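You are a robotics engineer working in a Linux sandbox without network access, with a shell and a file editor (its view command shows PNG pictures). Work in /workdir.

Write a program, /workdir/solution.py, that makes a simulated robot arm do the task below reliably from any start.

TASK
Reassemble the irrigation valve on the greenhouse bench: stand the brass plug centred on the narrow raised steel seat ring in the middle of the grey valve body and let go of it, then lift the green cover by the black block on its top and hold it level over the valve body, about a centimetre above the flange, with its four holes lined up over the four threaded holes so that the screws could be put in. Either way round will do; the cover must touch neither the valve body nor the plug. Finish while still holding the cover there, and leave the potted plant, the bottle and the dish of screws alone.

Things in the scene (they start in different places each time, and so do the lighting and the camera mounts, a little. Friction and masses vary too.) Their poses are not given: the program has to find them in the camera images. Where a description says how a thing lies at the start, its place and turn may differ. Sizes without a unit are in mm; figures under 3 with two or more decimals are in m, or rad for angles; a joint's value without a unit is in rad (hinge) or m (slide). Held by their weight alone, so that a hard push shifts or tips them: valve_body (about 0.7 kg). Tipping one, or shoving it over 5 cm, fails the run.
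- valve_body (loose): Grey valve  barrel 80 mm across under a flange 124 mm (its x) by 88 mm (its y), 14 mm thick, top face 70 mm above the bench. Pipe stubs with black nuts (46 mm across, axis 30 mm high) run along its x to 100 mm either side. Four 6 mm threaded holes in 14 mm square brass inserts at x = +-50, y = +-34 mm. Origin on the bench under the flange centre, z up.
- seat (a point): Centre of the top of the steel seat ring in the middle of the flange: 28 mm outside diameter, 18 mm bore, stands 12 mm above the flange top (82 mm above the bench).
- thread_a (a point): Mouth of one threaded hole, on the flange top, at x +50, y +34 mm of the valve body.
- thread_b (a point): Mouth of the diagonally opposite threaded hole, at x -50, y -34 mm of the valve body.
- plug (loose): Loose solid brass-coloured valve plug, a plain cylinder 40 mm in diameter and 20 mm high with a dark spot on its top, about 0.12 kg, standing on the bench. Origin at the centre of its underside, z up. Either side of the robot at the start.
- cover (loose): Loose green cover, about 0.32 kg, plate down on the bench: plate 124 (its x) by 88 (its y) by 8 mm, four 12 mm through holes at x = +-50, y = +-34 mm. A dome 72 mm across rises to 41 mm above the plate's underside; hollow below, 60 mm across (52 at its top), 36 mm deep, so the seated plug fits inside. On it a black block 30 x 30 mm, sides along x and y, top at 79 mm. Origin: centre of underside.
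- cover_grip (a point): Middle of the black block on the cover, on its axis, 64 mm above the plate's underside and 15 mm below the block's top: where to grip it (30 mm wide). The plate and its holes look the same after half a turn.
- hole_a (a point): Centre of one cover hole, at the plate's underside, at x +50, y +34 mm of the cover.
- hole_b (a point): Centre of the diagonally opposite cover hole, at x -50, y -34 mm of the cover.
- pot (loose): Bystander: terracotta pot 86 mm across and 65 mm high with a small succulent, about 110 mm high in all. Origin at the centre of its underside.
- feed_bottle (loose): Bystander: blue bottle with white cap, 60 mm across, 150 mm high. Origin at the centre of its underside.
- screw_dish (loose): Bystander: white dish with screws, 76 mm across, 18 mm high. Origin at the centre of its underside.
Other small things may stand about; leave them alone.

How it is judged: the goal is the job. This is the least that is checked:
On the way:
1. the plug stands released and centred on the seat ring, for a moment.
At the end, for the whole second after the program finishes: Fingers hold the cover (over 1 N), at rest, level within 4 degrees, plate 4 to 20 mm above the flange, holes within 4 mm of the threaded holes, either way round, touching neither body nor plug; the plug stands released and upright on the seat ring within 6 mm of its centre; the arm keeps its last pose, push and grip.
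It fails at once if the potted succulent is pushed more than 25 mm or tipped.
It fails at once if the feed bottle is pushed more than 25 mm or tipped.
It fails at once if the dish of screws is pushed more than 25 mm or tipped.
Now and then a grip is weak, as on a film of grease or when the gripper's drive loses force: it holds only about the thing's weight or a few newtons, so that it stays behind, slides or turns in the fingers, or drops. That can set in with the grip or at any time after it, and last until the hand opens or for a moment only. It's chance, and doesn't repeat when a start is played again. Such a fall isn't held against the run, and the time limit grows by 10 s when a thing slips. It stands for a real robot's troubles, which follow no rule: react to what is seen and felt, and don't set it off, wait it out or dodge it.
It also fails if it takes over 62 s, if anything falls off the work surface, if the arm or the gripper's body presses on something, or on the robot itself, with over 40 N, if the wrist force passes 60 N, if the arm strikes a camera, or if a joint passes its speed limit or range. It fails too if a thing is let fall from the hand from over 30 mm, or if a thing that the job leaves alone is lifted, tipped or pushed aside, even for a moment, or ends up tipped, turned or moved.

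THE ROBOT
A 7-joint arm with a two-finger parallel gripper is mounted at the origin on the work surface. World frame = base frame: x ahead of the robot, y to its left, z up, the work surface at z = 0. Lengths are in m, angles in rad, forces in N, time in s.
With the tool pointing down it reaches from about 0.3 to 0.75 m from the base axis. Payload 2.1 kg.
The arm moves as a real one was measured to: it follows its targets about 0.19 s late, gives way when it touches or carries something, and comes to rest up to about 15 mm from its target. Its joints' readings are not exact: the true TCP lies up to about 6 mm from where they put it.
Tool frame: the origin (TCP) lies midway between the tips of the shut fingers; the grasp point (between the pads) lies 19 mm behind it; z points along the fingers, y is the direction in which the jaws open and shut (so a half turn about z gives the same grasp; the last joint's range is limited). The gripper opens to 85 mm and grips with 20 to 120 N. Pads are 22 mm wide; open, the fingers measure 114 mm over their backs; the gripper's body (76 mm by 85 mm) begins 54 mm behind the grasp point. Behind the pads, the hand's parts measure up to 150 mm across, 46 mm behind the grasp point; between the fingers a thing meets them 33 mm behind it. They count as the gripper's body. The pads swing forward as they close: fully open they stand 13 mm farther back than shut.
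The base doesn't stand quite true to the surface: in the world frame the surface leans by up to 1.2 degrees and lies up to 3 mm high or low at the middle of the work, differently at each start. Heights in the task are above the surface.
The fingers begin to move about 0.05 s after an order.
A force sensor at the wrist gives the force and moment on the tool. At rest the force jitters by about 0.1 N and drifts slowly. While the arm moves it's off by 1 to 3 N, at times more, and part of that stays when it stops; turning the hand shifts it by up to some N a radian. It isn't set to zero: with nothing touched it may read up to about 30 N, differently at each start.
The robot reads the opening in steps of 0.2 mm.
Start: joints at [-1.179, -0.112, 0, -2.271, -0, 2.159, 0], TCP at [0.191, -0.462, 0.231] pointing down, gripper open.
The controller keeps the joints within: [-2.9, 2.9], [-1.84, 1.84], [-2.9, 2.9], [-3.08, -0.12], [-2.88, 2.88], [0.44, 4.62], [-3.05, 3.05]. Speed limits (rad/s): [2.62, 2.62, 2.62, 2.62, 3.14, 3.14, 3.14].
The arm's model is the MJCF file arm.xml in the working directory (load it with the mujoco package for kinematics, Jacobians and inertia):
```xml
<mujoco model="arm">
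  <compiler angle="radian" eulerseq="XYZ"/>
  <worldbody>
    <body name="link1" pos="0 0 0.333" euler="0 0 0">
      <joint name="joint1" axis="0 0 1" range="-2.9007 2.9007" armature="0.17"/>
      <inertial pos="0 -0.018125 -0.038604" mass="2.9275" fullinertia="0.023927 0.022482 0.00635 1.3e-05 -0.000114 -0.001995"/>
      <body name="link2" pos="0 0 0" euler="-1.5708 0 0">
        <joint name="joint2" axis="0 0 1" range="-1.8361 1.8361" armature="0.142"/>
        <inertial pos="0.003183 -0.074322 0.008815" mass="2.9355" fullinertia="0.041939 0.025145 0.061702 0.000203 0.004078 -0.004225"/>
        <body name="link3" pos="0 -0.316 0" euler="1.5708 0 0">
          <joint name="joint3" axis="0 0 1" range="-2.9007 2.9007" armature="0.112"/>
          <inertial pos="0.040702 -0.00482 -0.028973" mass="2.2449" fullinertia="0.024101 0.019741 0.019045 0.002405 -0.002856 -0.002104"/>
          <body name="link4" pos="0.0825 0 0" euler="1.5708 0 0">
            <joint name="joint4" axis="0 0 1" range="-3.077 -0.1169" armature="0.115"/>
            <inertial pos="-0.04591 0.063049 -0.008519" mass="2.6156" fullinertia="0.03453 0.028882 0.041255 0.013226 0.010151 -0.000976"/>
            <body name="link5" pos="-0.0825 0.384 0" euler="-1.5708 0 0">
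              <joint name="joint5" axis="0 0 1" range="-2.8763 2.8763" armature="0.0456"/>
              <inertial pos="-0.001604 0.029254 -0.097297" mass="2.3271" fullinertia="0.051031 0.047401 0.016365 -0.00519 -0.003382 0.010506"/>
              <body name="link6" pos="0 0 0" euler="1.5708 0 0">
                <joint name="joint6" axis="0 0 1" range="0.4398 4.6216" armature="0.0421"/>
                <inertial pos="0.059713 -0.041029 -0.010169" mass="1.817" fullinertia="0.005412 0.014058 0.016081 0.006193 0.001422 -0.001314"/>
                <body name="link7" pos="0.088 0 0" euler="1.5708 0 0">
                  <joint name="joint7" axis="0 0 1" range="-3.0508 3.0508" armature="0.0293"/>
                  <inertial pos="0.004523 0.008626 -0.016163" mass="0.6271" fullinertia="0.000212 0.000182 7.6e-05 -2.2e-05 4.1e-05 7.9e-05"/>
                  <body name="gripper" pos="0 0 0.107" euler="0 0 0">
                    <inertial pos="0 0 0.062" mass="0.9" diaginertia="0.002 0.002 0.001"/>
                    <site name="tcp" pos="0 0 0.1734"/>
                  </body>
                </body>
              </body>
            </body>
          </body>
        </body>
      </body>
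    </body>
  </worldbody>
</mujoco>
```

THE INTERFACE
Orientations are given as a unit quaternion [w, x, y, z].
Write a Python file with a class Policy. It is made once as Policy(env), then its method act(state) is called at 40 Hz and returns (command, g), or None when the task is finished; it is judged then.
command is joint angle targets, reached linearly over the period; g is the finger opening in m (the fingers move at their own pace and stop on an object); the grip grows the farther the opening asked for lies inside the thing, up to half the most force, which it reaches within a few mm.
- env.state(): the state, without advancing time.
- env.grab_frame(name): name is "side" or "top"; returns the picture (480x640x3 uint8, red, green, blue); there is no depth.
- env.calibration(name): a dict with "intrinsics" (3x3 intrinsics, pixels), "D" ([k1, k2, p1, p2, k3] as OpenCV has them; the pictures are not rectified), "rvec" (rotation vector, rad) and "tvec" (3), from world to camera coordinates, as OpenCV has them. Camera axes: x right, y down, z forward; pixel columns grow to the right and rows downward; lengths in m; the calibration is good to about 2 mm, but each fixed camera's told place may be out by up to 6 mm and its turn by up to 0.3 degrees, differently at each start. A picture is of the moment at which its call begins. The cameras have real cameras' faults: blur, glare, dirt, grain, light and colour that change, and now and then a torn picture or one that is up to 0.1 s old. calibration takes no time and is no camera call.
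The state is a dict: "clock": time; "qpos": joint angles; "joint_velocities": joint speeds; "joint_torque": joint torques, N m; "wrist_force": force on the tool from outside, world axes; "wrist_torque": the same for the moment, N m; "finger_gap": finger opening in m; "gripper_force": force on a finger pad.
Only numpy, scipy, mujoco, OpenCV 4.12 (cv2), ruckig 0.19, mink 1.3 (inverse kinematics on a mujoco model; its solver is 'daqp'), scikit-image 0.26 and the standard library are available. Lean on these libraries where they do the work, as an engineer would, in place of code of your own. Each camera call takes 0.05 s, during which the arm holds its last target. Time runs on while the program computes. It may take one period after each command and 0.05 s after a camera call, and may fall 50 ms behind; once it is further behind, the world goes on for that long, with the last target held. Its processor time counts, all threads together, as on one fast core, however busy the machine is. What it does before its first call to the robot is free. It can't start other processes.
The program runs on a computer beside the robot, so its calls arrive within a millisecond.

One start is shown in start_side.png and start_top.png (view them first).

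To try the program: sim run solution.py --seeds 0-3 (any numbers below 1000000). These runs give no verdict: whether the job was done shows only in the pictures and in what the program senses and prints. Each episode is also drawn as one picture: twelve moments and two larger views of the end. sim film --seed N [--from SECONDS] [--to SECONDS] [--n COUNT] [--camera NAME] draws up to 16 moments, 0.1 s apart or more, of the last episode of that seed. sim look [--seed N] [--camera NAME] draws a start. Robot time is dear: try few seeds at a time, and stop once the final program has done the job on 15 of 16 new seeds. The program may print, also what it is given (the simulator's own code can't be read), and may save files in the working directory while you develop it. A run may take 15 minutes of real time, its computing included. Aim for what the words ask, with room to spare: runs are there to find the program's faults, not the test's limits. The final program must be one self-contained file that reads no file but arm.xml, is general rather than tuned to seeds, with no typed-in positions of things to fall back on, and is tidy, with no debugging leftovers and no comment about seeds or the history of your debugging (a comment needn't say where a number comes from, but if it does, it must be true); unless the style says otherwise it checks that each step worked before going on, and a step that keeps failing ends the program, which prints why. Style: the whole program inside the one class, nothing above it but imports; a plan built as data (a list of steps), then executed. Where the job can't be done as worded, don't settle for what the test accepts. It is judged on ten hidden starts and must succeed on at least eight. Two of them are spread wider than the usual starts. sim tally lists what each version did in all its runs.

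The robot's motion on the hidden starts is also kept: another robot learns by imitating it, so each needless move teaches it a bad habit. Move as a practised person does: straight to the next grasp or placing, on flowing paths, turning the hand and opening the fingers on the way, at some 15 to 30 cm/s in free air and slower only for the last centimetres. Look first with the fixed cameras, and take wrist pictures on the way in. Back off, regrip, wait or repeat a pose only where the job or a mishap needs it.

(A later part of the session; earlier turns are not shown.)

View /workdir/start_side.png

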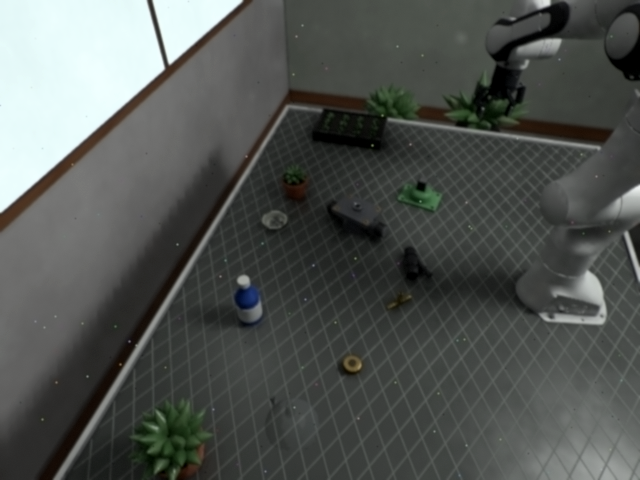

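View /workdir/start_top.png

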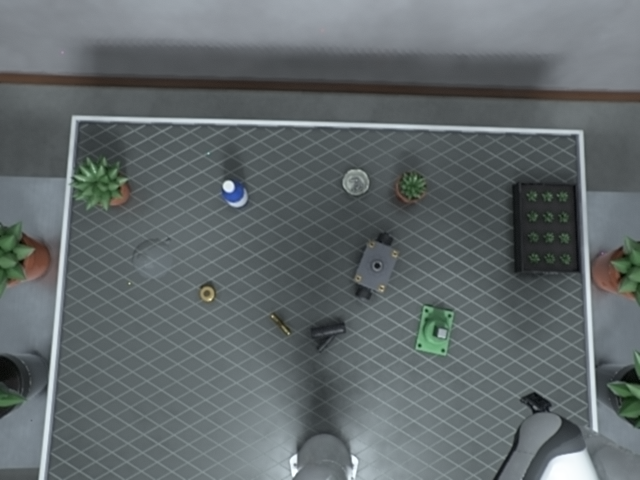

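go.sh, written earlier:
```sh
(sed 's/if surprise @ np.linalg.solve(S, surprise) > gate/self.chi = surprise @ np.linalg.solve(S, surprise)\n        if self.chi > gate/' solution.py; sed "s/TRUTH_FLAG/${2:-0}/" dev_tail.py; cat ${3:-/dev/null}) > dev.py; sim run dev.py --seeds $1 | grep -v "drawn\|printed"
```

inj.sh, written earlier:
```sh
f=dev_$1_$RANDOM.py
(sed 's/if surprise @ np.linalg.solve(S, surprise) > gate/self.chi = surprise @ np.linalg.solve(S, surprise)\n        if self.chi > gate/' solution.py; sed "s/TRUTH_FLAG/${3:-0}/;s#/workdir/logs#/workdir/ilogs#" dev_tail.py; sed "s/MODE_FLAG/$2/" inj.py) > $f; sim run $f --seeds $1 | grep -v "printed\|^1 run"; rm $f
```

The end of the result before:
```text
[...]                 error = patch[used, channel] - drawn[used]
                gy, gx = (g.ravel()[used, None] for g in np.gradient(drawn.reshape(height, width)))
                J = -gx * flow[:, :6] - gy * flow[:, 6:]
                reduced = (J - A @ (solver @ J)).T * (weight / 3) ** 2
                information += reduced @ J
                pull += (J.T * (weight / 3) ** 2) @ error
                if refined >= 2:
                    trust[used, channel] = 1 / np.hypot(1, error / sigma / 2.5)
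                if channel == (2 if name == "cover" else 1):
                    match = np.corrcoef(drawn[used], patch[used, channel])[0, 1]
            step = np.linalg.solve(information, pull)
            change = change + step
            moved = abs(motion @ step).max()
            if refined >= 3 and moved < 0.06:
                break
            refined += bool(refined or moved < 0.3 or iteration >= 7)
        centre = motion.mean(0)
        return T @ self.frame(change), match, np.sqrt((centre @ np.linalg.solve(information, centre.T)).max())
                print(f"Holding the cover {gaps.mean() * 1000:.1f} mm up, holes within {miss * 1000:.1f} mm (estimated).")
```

```bash
cd /workdir && cat -n solution.py | sed -n 1,480p
```

```bash
cd /workdir && cat -n solution.py | sed -n 480,1000p
```

```bash
cd /workdir && cat go.sh inj.sh; cat dev_tail.py; sim tally
```

```text
     1	import itertools
     2	
     3	import cv2
     4	import mink
     5	import mujoco
     6	import numpy as np
     7	import ruckig
     8	from scipy.interpolate import BSpline
     9	
    10	
    11	class Policy:
    12	    """Seats the plug on the valve, then holds the cover lined up over the flange.
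    13	
    14	    Drawings of the parts are fitted to the pictures. One Kalman filter joins these
    15	    fits with what the fingers feel, and so also learns the errors of the cameras,
    16	    the bench and the joint readings. The plan is a list of steps; after a mishap
    17	    the robot looks again and makes a new list from what it sees.
    18	
    19	    Poses are [x, y, z, tilt about x, tilt about y, yaw], or 4x4 frames (named T).
    20	    """
    21	
    22	    class Mishap(Exception):
    23	        """A step did not work out; `look` tells what must be found again: "part", "scene" or None."""
    24	
    25	        def __init__(self, reason, look="part"):
    26	            super().__init__(reason)
    27	            self.look = look
    28	
    29	    # The parts and the job.
    30	    FLANGE, SEAT, PLUG_HEIGHT = 0.070, 0.082, 0.020
    31	    CORNERS = np.array([[1, 1], [-1, 1], [-1, -1], [1, -1]])
    32	    HOLES = np.c_[CORNERS * [0.050, 0.034], np.zeros(4)]
    33	    COVER_GAP = 0.011
    34	    PLUG_TOLERANCE, HOLE_TOLERANCE = 0.003, 0.0015
    35	    GRASPS = {  # opening: on the way in; height: of the TCP over the part's underside
    36	        "plug": {"width": 0.040, "opening": 0.072, "height": 0.005, "weight": 1.2},
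    37	        "cover": {"width": 0.030, "opening": 0.062, "height": 0.049, "weight": 3.1},
    38	    }
    39	    FIRM_GRIP = 30.0
    40	    MAX_FAILURES = 4
    41	
    42	    # Upright cylinders [x, y, radius, top] that enclose each thing, in its own frame.
    43	    BULK = {
    44	        "valve": [[0.025, 0, 0.057, 0.070], [-0.025, 0, 0.057, 0.070], [0, 0, 0.014, 0.082],
    45	                  [0.08, 0, 0.03, 0.053], [-0.08, 0, 0.03, 0.053]],
    46	        "cover": [[0.025, 0, 0.057, 0.008], [-0.025, 0, 0.057, 0.008], [0, 0, 0.036, 0.041],
    47	                  [0, 0, 0.021, 0.079]],
    48	        "plug": [[0, 0, 0.020, 0.020]],
    49	        "bottle": [[0, 0, 0.033, 0.150]],
    50	        "pot": [[0, 0, 0.050, 0.110]],
    51	        "dish": [[0, 0, 0.040, 0.020]],
    52	    }
    53	
    54	    # The filter's state, in blocks, with their standard deviations at the start.
    55	    PRIORS = {
    56	        "side": [0.002] * 3 + [0.003] * 3 + [0.002],  # turn, shift, focal length
    57	        "top": [0.002] * 3 + [0.003] * 3 + [0.002],
    58	        "bench": [0.002, 0.01, 0.01],                 # height, lean
    59	        "joints": [0.0035] * 6 + [0.0025],            # true minus read
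    60	        "valve": [0.0] * 6,                           # poses on the bench
    61	        "plug": [0.0] * 6,
    62	        "cover": [0.0] * 6,
    63	        "grip": [0.0] * 6,                            # pose of the held part in the hand
    64	    }
    65	    STANDING = [0.02, 0.02, 1e-4, 1e-3, 1e-3, 0.2]  # a part roughly found on the bench
    66	    SLIDE = [0.004, 0.0, 0.008]                     # a part that has slid along the pads
    67	
    68	    # Pictures are used as three channels: brightness, brassiness and greenness.
    69	    CHANNELS = np.array([[0.3, 0.59, 0.11], [0.7, 0.0, -0.7], [-0.62, 1.0, -0.38]])
    70	    BLUR = {"top": (0.7, 2.2), "side": (1.0, 2.45)}  # of brightness and of colour, pixels
    71	    # Regions of a drawing; those from DETAIL on are holes, inserts and spots.
    72	    GROUND, HIDDEN, CURVED, FACE, WALL, DETAIL = 0, 1, 2, 3, 4, 8
    73	    # Per channel: noise everywhere, and more of it in GROUND, HIDDEN and CURVED.
    74	    NOISE = np.array([[0.05, 0.3, 2.0, 0.4], [0.022, 0.015, 0.3, 0.03], [0.022, 0.01, 0.3, 0.08]])
    75	    # How far a fit is trusted, in pixels: for its centre and for its shape.
    76	    FIT_ERROR = {"valve": {"top": (0.1, 0.15), "side": (0.15, 0.4)},
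    77	                 "cover": {"top": (0.12, 0.25), "side": (0.22, 1.0)},
    78	                 "plug": {"top": (0.12, 10.0), "side": (0.22, 10.0)}}
    79	
    80	    # The arm's response: joint and Cartesian springs and dampers, friction, delay.
    81	    STIFFNESS = np.array([40, 30, 50, 25, 35, 25, 10.0]), np.repeat([400, 15.0], 3)
    82	    DAMPING = np.array([4.6, 6.9, 5.8, 5.8, 3.5, 2.3, 1.2]), np.repeat([35, 2.0], 3)
    83	    FRICTION = np.array([0.6, 0.8, 0.4, 0.65, 0.45, 0.45, 0.3])
    84	    DT, DELAY_TICKS = 0.025, 4
    85	    INNER_REACH = 0.35
    86	    UP = np.eye(6)[2]
    87	    DOWN = np.diag([1.0, -1.0, -1.0, 1.0])  # the tool frame in the z-up "hand" frame
    88	
    89	    def __init__(self, env):
    90	        cv2.setNumThreads(1)
    91	        self.env = env
    92	        self.model = mujoco.MjModel.from_xml_path("arm.xml")
    93	        self.data = mujoco.MjData(self.model)
    94	        self.ik = mink.Configuration(self.model)
    95	        self.reach = mink.FrameTask("tcp", "site", 1.0, 1.0)
    96	        self.elbow = mink.PostureTask(self.model, [0, 0, 0.05, 0, 0, 0, 0])
    97	        self.elbow.set_target(np.zeros(7))
    98	        self.drawings = self.make_drawings()
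    99	
   100	        ends = np.cumsum([len(s) for s in self.PRIORS.values()])
   101	        self.at = {k: np.arange(e - len(s), e) for (k, s), e in zip(self.PRIORS.items(), ends)}
   102	        self.x = np.zeros(ends[-1])
   103	        self.P = np.diag(np.concatenate(list(self.PRIORS.values())) ** 2)
   104	        self.places = {}    # bystanders' positions
   105	        self.origins = {}   # where plug and cover stood at first
   106	        self.held = None
   107	        self.cover_suspected = False
   108	        self.force_in_free_air = None
   109	
   110	        self.cameras = {name: env.calibration(name) for name in ("top", "side")}
   111	        self.state = env.state()
   112	        self.start = self.hand(self.x, self.state["qpos"])
   113	        self.opening = 0.085
   114	        self.integral, self.sliding = np.zeros(7), np.zeros(7)
   115	        self.force = np.array(self.state["wrist_force"])
   116	        self.stay_here()
   117	        self.program = self.execute()
   118	
   119	    def act(self, state):
   120	        self.state = state
   121	        self.force += 0.5 * (state["wrist_force"] - self.force)
   122	        if next(self.program, "done") == "done":
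   123	            return None
   124	        return self.servo(), self.opening
   125	
   126	    # ------------------------------------------------------------------ the plan
   127	
   128	    def make_plan(self):
   129	        """The steps that lead from the scene as last seen to the goal."""
   130	        plug_steps = [(self.pick, "plug"), (self.bring, "plug"), (self.seat, "plug")]
   131	        cover_steps = [(self.pick, "cover"), (self.bring, "cover"), (self.line_up, "cover")]
   132	        if self.cover_closed():
   133	            return cover_steps
   134	        if self.cover_on_valve():
   135	            return [(self.pick, "cover"), (self.set_aside, "cover"), (self.look_around, "scene")]
   136	        return cover_steps if self.plug_error() < self.PLUG_TOLERANCE else plug_steps + cover_steps
   137	
   138	    def make_remedy(self, step, name, mishap):
   139	        """The steps that clear up after a failed one."""
   140	        if name == "scene":
   141	            return [(step, name)]
   142	        looks = {"part": [(self.look_for, name)], "scene": [(self.look_around, "scene")], None: []}
   143	        return ([(self.set_aside, name)] if self.held else []) + looks[mishap.look]
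   144	
   145	    def execute(self):
   146	        failures = {}
   147	        plan = [(self.survey, "scene")]
   148	        while True:
   149	            step, name = plan.pop(0)
   150	            try:
   151	                yield from step(name)
   152	            except self.Mishap as mishap:
   153	                label = f"{step.__name__} {name}"
   154	                failures[label] = failures.get(label, 0) + 1
   155	                print(f"{self.state['clock']:.1f} s: {label}: {mishap}")
   156	                if failures[label] == self.MAX_FAILURES:
   157	                    print(f"Giving up: '{label}' keeps failing.")
   158	                    return
   159	                plan = self.make_remedy(step, name, mishap)
   160	            else:
   161	                if step == self.line_up:
   162	                    return
   163	            plan = plan or self.make_plan()
   164	
   165	    def plug_error(self):
   166	        """How far the plug is from standing centred on the seat."""
   167	        off = (np.linalg.inv(self.part("valve", self.x)) @ self.part("plug", self.x))[:3, 3] - [0, 0, self.SEAT]
   168	        return np.hypot(*off[:2]) + max(abs(off[2]) - 0.004, 0)
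   169	
   170	    def cover_on_valve(self):
   171	        cover = self.x[self.at["cover"]]
   172	        return cover[2] > 0.01 or np.hypot(*cover[3:5]) > 0.1
   173	
   174	    def cover_closed(self):
   175	        """Whether the cover lies flat and centred on the flange, with the plug inside."""
   176	        off = self.x[self.at["cover"]] - self.x[self.at["valve"]] - [0, 0, self.FLANGE, 0, 0, 0]
   177	        return np.linalg.norm(off[:3]) < 0.005 and np.hypot(*off[3:5]) < 0.06
   178	
   179	    # ----------------------------------------------------------------- the steps
   180	
   181	    def survey(self, _):
   182	        """Find everything from where the arm starts."""
   183	        yield
   184	        views = {cam: self.photograph(cam) for cam in self.cameras}
   185	        found = {name: self.search(name, {"top": views["top"]}, [0.0]) for name in ("valve", "cover", "plug")}
   186	        for name, pose in found.items():
   187	            self.forget(name, pose, self.STANDING)
   188	        self.find_bystanders(views["top"])
   189	        for name in found:
   190	            seen = [self.locate(name, cam, view) for cam, view in views.items()]
   191	            if not seen[0]:
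   192	                raise self.Mishap(f"cannot make out the {name}")
   193	            self.origins[name] = self.frame(self.x[self.at[name]])
   194	
   195	    def pick(self, name):
   196	        """Go to a part and close on it; a grip that comes out weak is made again."""
   197	        grasp = self.GRASPS[name]
   198	        self.opening = grasp["opening"]
   199	        yield from self.travel(self.choose_grasp(name), leave=0.05 if self.commanded()[2] < 0.2 else 0, arrive=0.08)
   200	        yield from self.settle(0.002, 0.3)
   201	        for _ in range(3):
   202	            yield from self.close_fingers(grasp["width"])
   203	            if abs(self.state["finger_gap"] - grasp["width"]) > 0.004:
   204	                raise self.Mishap(f"the fingers closed to {self.state['finger_gap'] * 1000:.0f} mm")
   205	            if self.state["gripper_force"] > self.FIRM_GRIP:
   206	                return self.take_hold(name)
   207	            print(f"{self.state['clock']:.1f} s: pick {name}: the grip is weak, closing again")
   208	            yield from self.open_fingers(grasp["width"] + 0.015)
   209	        raise self.Mishap("the grip stays weak")
   210	
   211	    def bring(self, name):
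   212	        """Carry the part to just above its place and see how it sits in the hand."""
   213	        height = self.SEAT + (0.018 if name == "plug" else self.PLUG_HEIGHT + 0.022)
   214	        if name == "cover" and self.cover_closed():
   215	            height = self.FLANGE + self.COVER_GAP
   216	        yield from self.travel(self.over_valve(height), leave=0.09, arrive=0.025)
   217	        yield from self.settle(0.002, 0.3)
   218	        self.force_in_free_air = self.force.copy()
   219	        self.inspect_grip()
   220	
   221	    def seat(self, name):
   222	        """Lower the plug until the ring bears it, let go, and check where it stands."""
   223	        for attempt in range(3):
   224	            if attempt:
   225	                yield from self.shift(self.commanded() + 0.005 * self.UP, 0.05)
   226	            if not (yield from self.touch_down(self.over_valve(self.SEAT), 0.006)):
   227	                raise self.Mishap("the seat was not felt")
   228	            self.rest_on_seat()
   229	            if self.plug_error() < 0.7 * self.PLUG_TOLERANCE:
   230	                break
   231	        yield from self.let_go(self.GRASPS["cover"]["opening"])
   232	        if not self.locate(name, "side", self.photograph("side")):
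   233	            raise self.Mishap("the plug is not seen on the seat")
   234	        if self.plug_error() >= self.PLUG_TOLERANCE:
   235	            raise self.Mishap(f"the plug stands {self.plug_error() * 1000:.1f} mm off centre", look=None)
   236	
   237	    def line_up(self, name):
   238	        """Bring the cover to its final height and correct it until it is seen to be right."""
   239	        for _ in range(4):
   240	            yield from self.shift(self.over_valve(self.FLANGE + self.COVER_GAP), 0.08)
   241	            yield from self.settle(0.0008, 0.7)
   242	            if np.linalg.norm(self.force - self.force_in_free_air) > 2.5:
   243	                raise self.Mishap("it touches something", look="scene")
   244	            self.inspect_grip()
   245	            T = np.linalg.inv(self.part("valve", self.x)) @ self.part(name, self.x)
   246	            holes = self.apply(T, self.HOLES)
   247	            miss = np.linalg.norm(holes[:, :2] - np.sign(T[0, 0]) * self.HOLES[:, :2], axis=1).max()
   248	            gaps = holes[:, 2] - self.FLANGE
   249	            if miss < self.HOLE_TOLERANCE and abs(gaps - self.COVER_GAP).max() < 0.003:
   250	                print(f"Holding the cover {gaps.mean() * 1000:.1f} mm up, holes within {miss * 1000:.1f} mm (estimated).")
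   251	                return
   252	        raise self.Mishap("the holes will not line up")
   253	
   254	    def set_aside(self, name):
   255	        """Put the held part back where it first stood, so that it can be gripped afresh."""
   256	        goal = self.hand_for(self.bench(self.x) @ self.origins[name], self.commanded()[5])
   257	        if np.hypot(*(goal - self.commanded())[:2]) > 0.02:
   258	            enclosed = -self.clearances(self.commanded()[None]).min()
   259	            if enclosed > 0:
   260	                yield from self.shift(self.commanded() + (enclosed + 0.02) * self.UP, 0.08, firm=False)
   261	            yield from self.travel(goal + 0.03 * self.UP, leave=0.04, arrive=0.04, firm=False)
   262	        yield from self.touch_down(goal, 0.025, firm=False)
   263	        yield from self.let_go(self.GRASPS[name]["opening"])
   264	
   265	    def look_for(self, name):
   266	        """Find a part on the bench below the hand; if it may be on the valve, look around."""
   267	        self.opening = self.GRASPS[name]["opening"]
   268	        yield from self.settle(0.003, 0.3)
   269	        below, pose = self.commanded()[:2], self.x[self.at[name]]
   270	        stayed = abs(pose[2]) < 0.015 and np.hypot(*(below - pose[:2])) < 0.03
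   271	        if stayed or np.hypot(*(below - self.x[self.at["valve"]][:2])) > 0.2:
   272	            view = self.photograph("side")
   273	            pose = pose * [1, 1, 0, 0, 0, 1] if stayed else self.search(name, {"side": view}, [0.0], below)
   274	            self.forget(name, pose, self.STANDING)
   275	            found = self.locate(name, "side", view, least=0.93) and self.spread(name)[:2].max() < 0.006
   276	            if found and (name == "cover" or self.plug_upright("side", view)):
   277	                return
   278	        yield from self.look_around("scene")
   279	
   280	    def look_around(self, _):
   281	        """Draw the arm back to where it started, clear of both cameras, and find the parts anew."""
   282	        lookout = np.r_[self.start[:3, 3], 0, 0, self.commanded()[5]]
   283	        lookout[5] = np.clip(lookout[5], *np.arctan2(lookout[1], lookout[0]) + np.array([-2.7, 2.7]))
   284	        if np.linalg.norm((lookout - self.commanded())[:3]) > 0.01:
   285	            yield from self.travel(lookout, leave=0.08, arrive=0)
   286	        yield from self.settle(0.003, 0.2)
   287	        views = {cam: self.photograph(cam) for cam in self.cameras}
   288	        self.refind("cover", views)
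   289	        if self.cover_on_valve():
   290	            return
   291	        self.refind("plug", views)
   292	        if not self.plug_upright("top", views["top"]):
   293	            raise self.Mishap("the plug has fallen over, and this program cannot right it")
   294	        self.doubt("valve", [0.005, 0.005, 0, 0, 0, 0.05])
   295	        if not any([self.locate("valve", cam, view) for cam, view in views.items()]):
   296	            raise self.Mishap("cannot make out the valve")
   297	
   298	    # ------------------------------------------------------ grasping and holding
   299	
   300	    def choose_grasp(self, name):
   301	        """The hand pose on a part that leaves the fingers room and needs least turning."""
   302	        T = self.part(name, self.x)
   303	        now = self.commanded()[5]
   304	        if name == "plug":
   305	            T = self.frame([*T[:3, 3], *self.x[self.at["bench"]][1:], 0])
   306	        step = np.pi / 18 if name == "plug" else np.pi / 2
   307	        choices = []
   308	        for turn in np.arange(0, 2 * np.pi, step):
   309	            pose = self.pose(T @ self.frame([0, 0, self.GRASPS[name]["height"], 0, 0, turn]))
   310	            pose[5] = self.nearest_yaw(pose[5], now, pose, 2 * np.pi)
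   311	            if name == "plug":
   312	                later = self.viewing_yaw(pose[5])
   313	            else:
   314	                later = self.nearest_yaw(self.x[self.at["valve"]][5] + turn, pose[5], self.x[self.at["valve"]])
   315	            room = self.clearances(pose[None], skip=name).min()
   316	            cost = 0.5 * abs(pose[5] - now) + abs(later - pose[5]) + 200 * max(0.025 - room, 0)
   317	            choices.append((cost, *pose))
   318	        return np.array(min(choices)[1:])
   319	
   320	    def viewing_yaw(self, near):
   321	        """A yaw at which the side camera sees between the fingers when they are over the valve."""
   322	        valve = self.x[self.at["valve"]]
   323	        sight = self.eye("side") - valve[:3]
   324	        square = self.nearest_yaw(np.arctan2(sight[1], sight[0]), near, valve)
   325	        return np.clip(near, square - 0.2, square + 0.2)
   326	
   327	    @staticmethod
   328	    def nearest_yaw(yaw, near, pose, period=np.pi):
   329	        """Of the yaws that are `period` apart, the closest that the last joint reaches at pose."""
   330	        yaws = yaw + period * np.arange(-4, 5)
   331	        strain = np.maximum(abs(yaws - np.arctan2(pose[1], pose[0])) - 2.75, 0)
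   332	        return yaws[np.argmin(abs(yaws - near) + 100 * strain)]
   333	
   334	    def over_valve(self, height):
   335	        """The hand pose that puts the held part level on the valve's axis at this height."""
   336	        T = self.part("valve", self.x) @ self.frame(height * self.UP)
   337	        now = self.commanded()[5]
   338	        return self.hand_for(T, self.viewing_yaw(now) if self.held == "plug" else now)
   339	
   340	    def hand_for(self, T, yaw):
   341	        """The hand pose that puts the held part at T: the cover either way round, the plug at any yaw."""
   342	        grip = self.frame(self.x[self.at["grip"]])
   343	        if self.held == "plug":
   344	            goal = np.r_[0, 0, 0, self.x[self.at["bench"]][1:], yaw]
   345	            goal[:3] = T[:3, 3] - (self.frame(goal) @ grip)[:3, 3]
   346	            return goal
   347	        goals = [self.pose(T @ self.frame([0, 0, 0, 0, 0, turn]) @ np.linalg.inv(grip)) for turn in (0, np.pi)]
   348	        yaw = self.nearest_yaw(goals[0][5], yaw, goals[0])
   349	        return np.r_[max(goals, key=lambda goal: np.cos(goal[5] - yaw))[:5], yaw]
   350	
   351	    def take_hold(self, name):
   352	        """Closing centres the part between the pads and squares the cover's block to them."""
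   353	        q = self.state["qpos"]
   354	
   355	        def in_hand(x):
   356	            return self.pose(np.linalg.inv(self.hand(x, q)) @ self.bench(x) @ self.frame(x[self.at[name]]))
   357	
   358	        guess = in_hand(self.x)
   359	        square = np.round(guess[5] / (np.pi / 2)) * np.pi / 2
   360	        across = self.hand(self.x, q)[:2, 1]
   361	        block = self.at[name]
   362	        self.P[np.ix_(block[:2], block[:2])] += np.outer(across, across) * 0.01 ** 2
   363	        self.P[block[5], block[5]] += 0.1 ** 2
   364	        if name == "plug":
   365	            self.x[block[5]] -= guess[5]
   366	            square = 0.0
   367	        middle = [0, 0, self.GRASPS[name]["height"] + 0.01]
   368	        self.update(lambda x: np.r_[self.apply(self.frame(in_hand(x)), middle)[1], self.wrap(in_hand(x)[5] - square)],
   369	                    [0.0004, 0.005], ["bench", "joints", name])
   370	        self.forget("grip", in_hand(self.x), [0.05] * 3 + [0.3] * 3)
   371	        self.update(lambda x: self.wrap(x[self.at["grip"]] - in_hand(x)),
   372	                    [0.0004] * 3 + [0.005, 0.005, 0.003], ["bench", "joints", name, "grip"])
   373	        self.held = name
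   374	
   375	    def rest_on_seat(self):
   376	        """Contact tells the plug's height; if that is a surprise, it has slid in the fingers."""
   377	        def above_seat(x):
   378	            return (np.linalg.inv(self.bench(x)) @ self.part("plug", x))[2:3, 3] - self.SEAT
   379	
   380	        if not self.update(above_seat, 0.0005, ["bench", "joints", "grip"], gate=9):
   381	            self.doubt("grip", self.SLIDE)
   382	            self.update(above_seat, 0.0005, ["bench", "joints", "grip"])
   383	            self.locate("plug", "side", self.photograph("side"))
   384	
   385	    def let_go(self, opening):
   386	        """Open the fingers; from here on the part rests where the hand left it."""
   387	        name, q, self.held = self.held, self.state["qpos"], None
   388	
   389	        def on_bench(x):
   390	            return self.pose(np.linalg.inv(self.bench(x)) @ self.hand(x, q) @ self.frame(x[self.at["grip"]]))
   391	
   392	        self.forget(name, on_bench(self.x), [0.05] * 3 + [0.3] * 3)
   393	        self.update(lambda x: self.wrap(x[self.at[name]] - on_bench(x)),
   394	                    [0.0008, 0.0008, 0.0003, 0.005, 0.005, 0.01], ["bench", "joints", name, "grip"])
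   395	        yield from self.open_fingers(opening)
   396	
   397	    def grip_trouble(self, firm=True):
   398	        """What the fingers feel to be wrong, if anything. A plug well on its way may do with a weak grip."""
   399	        name = self.held
   400	        if name is None:
   401	            return None
   402	        if self.state["finger_gap"] < self.GRASPS[name]["width"] - 0.005:
   403	            self.held = None
   404	            return "it slipped out of the fingers"
   405	        if firm and self.state["gripper_force"] < self.FIRM_GRIP:
   406	            if name == "cover" or np.hypot(*(self.commanded()[:2] - self.origins[name][:2, 3])) < 0.02:
   407	                return "the grip has gone weak"
   408	        return None
   409	
   410	    def inspect_grip(self):
   411	        """Check the grip by feel and measure the held part with the side camera."""
   412	        view = self.photograph("side")
   413	        if trouble := self.grip_trouble():
   414	            raise self.Mishap(trouble)
   415	        self.doubt("grip", [0.0003] * 3)
   416	        if not (self.plug_in_hand(view) if self.held == "plug" else self.cover_in_hand(view)):
   417	            raise self.Mishap("it has moved in the fingers")
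   418	
   419	    def plug_in_hand(self, view):
   420	        """A plug that has slid can still be seated, since contact will tell its height."""
   421	        if self.locate("plug", "side", view, gate=12):
   422	            return True
   423	        self.doubt("grip", self.SLIDE)
   424	        return self.locate("plug", "side", view)
   425	
   426	    def cover_in_hand(self, view):
   427	        """The cover must neither slide nor turn. Once that has been suspected, more evidence is asked for."""
   428	        gate, tilt = (60, 9.0) if self.cover_suspected else (20, 5.0)
   429	        expected = self.part("cover", self.x)
   430	        seen, _, _ = self.fit("cover", "side", view, expected, [0.01, 0.01, 0.002, 0.06, 0.06, 0.03])
   431	        if seen[:3, 2] @ expected[:3, 2] > np.cos(np.radians(tilt)) and self.locate("cover", "side", view, gate):
   432	            return True
   433	        self.cover_suspected = True
   434	        return False
   435	
   436	    # -------------------------------------------------------------------- motion
   437	
   438	    def commanded(self):
   439	        """The hand's pose on the reference trajectory, with its yaw unwrapped by the joints."""
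   440	        q = self.trail[-1]
   441	        pose = self.pose(self.hand(self.x, q))
   442	        pose[5] = q[0] - q[6] + self.wrap(pose[5] - q[0] + q[6])
   443	        return pose
   444	
   445	    def clearances(self, poses, skip=None):
   446	        """Gaps [pose, piece of hand or load, piece of obstacle], all taken as upright cylinders."""
   447	        finger = self.opening / 2 + (0.013 if self.held else 0.008)
   448	        pieces = [[x, s * finger, 0.0, 0.008] for x in (-0.005, 0.005) for s in (-1, 1)]  # x, y, bottom, radius
   449	        pieces += [[0, s * 0.056, 0.045, 0.022] for s in (-1, 1)] + [[0, 0, 0.07, 0.047], [0, 0, 0.17, 0.09]]
   450	        if self.held:
   451	            grip = self.frame(self.x[self.at["grip"]])
   452	            pieces += [[*self.apply(grip, [x, y, 0]), r] for x, y, r, _ in self.BULK[self.held][:2]]
   453	        pieces = np.array(pieces)
   454	        things = np.concatenate([self.bulk(name) for name in self.BULK if name not in (skip, self.held)])
   455	        c, s = np.cos(poses[:, 5:]), np.sin(poses[:, 5:])
   456	        px = poses[:, :1] + c * pieces[:, 0] - s * pieces[:, 1]
   457	        py = poses[:, 1:2] + s * pieces[:, 0] + c * pieces[:, 1]
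   458	        beside = np.hypot(px[..., None] - things[:, 0], py[..., None] - things[:, 1]) - pieces[:, 3:] - things[:, 2]
   459	        above = (poses[:, 2:3] + pieces[:, 2])[..., None] - things[:, 3]
   460	        return np.maximum(beside, above)
   461	
   462	    def bulk(self, name):
   463	        """A thing's cylinders [x, y, radius, top] in the world."""
   464	        if name in self.at:
   465	            T = self.part(name, self.x)
   466	        else:
   467	            T = self.bench(self.x) @ self.frame([*self.places[name], 0, 0, 0, 0])
   468	        shape = np.array(self.BULK[name])
   469	        tops = self.apply(T, shape[:, [0, 1, 3]])
   470	        return np.c_[tops[:, :2], shape[:, 2], tops[:, 2]]
   471	
   472	    @staticmethod
   473	    def spline(points):
   474	        n, k = len(points), min(3, len(points) - 1)
   475	        return BSpline(np.r_[[0] * k, np.linspace(0, 1, n - k + 1), [1] * k], np.array(points), k)
   476	
   477	    def travel(self, goal, leave, arrive, firm=True):
   478	        """One flowing arc: up from the start, low over or round what is between, down onto the goal."""
   479	        start = self.commanded()
   480	        span = np.hypot(*(goal - start)[:2])
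```

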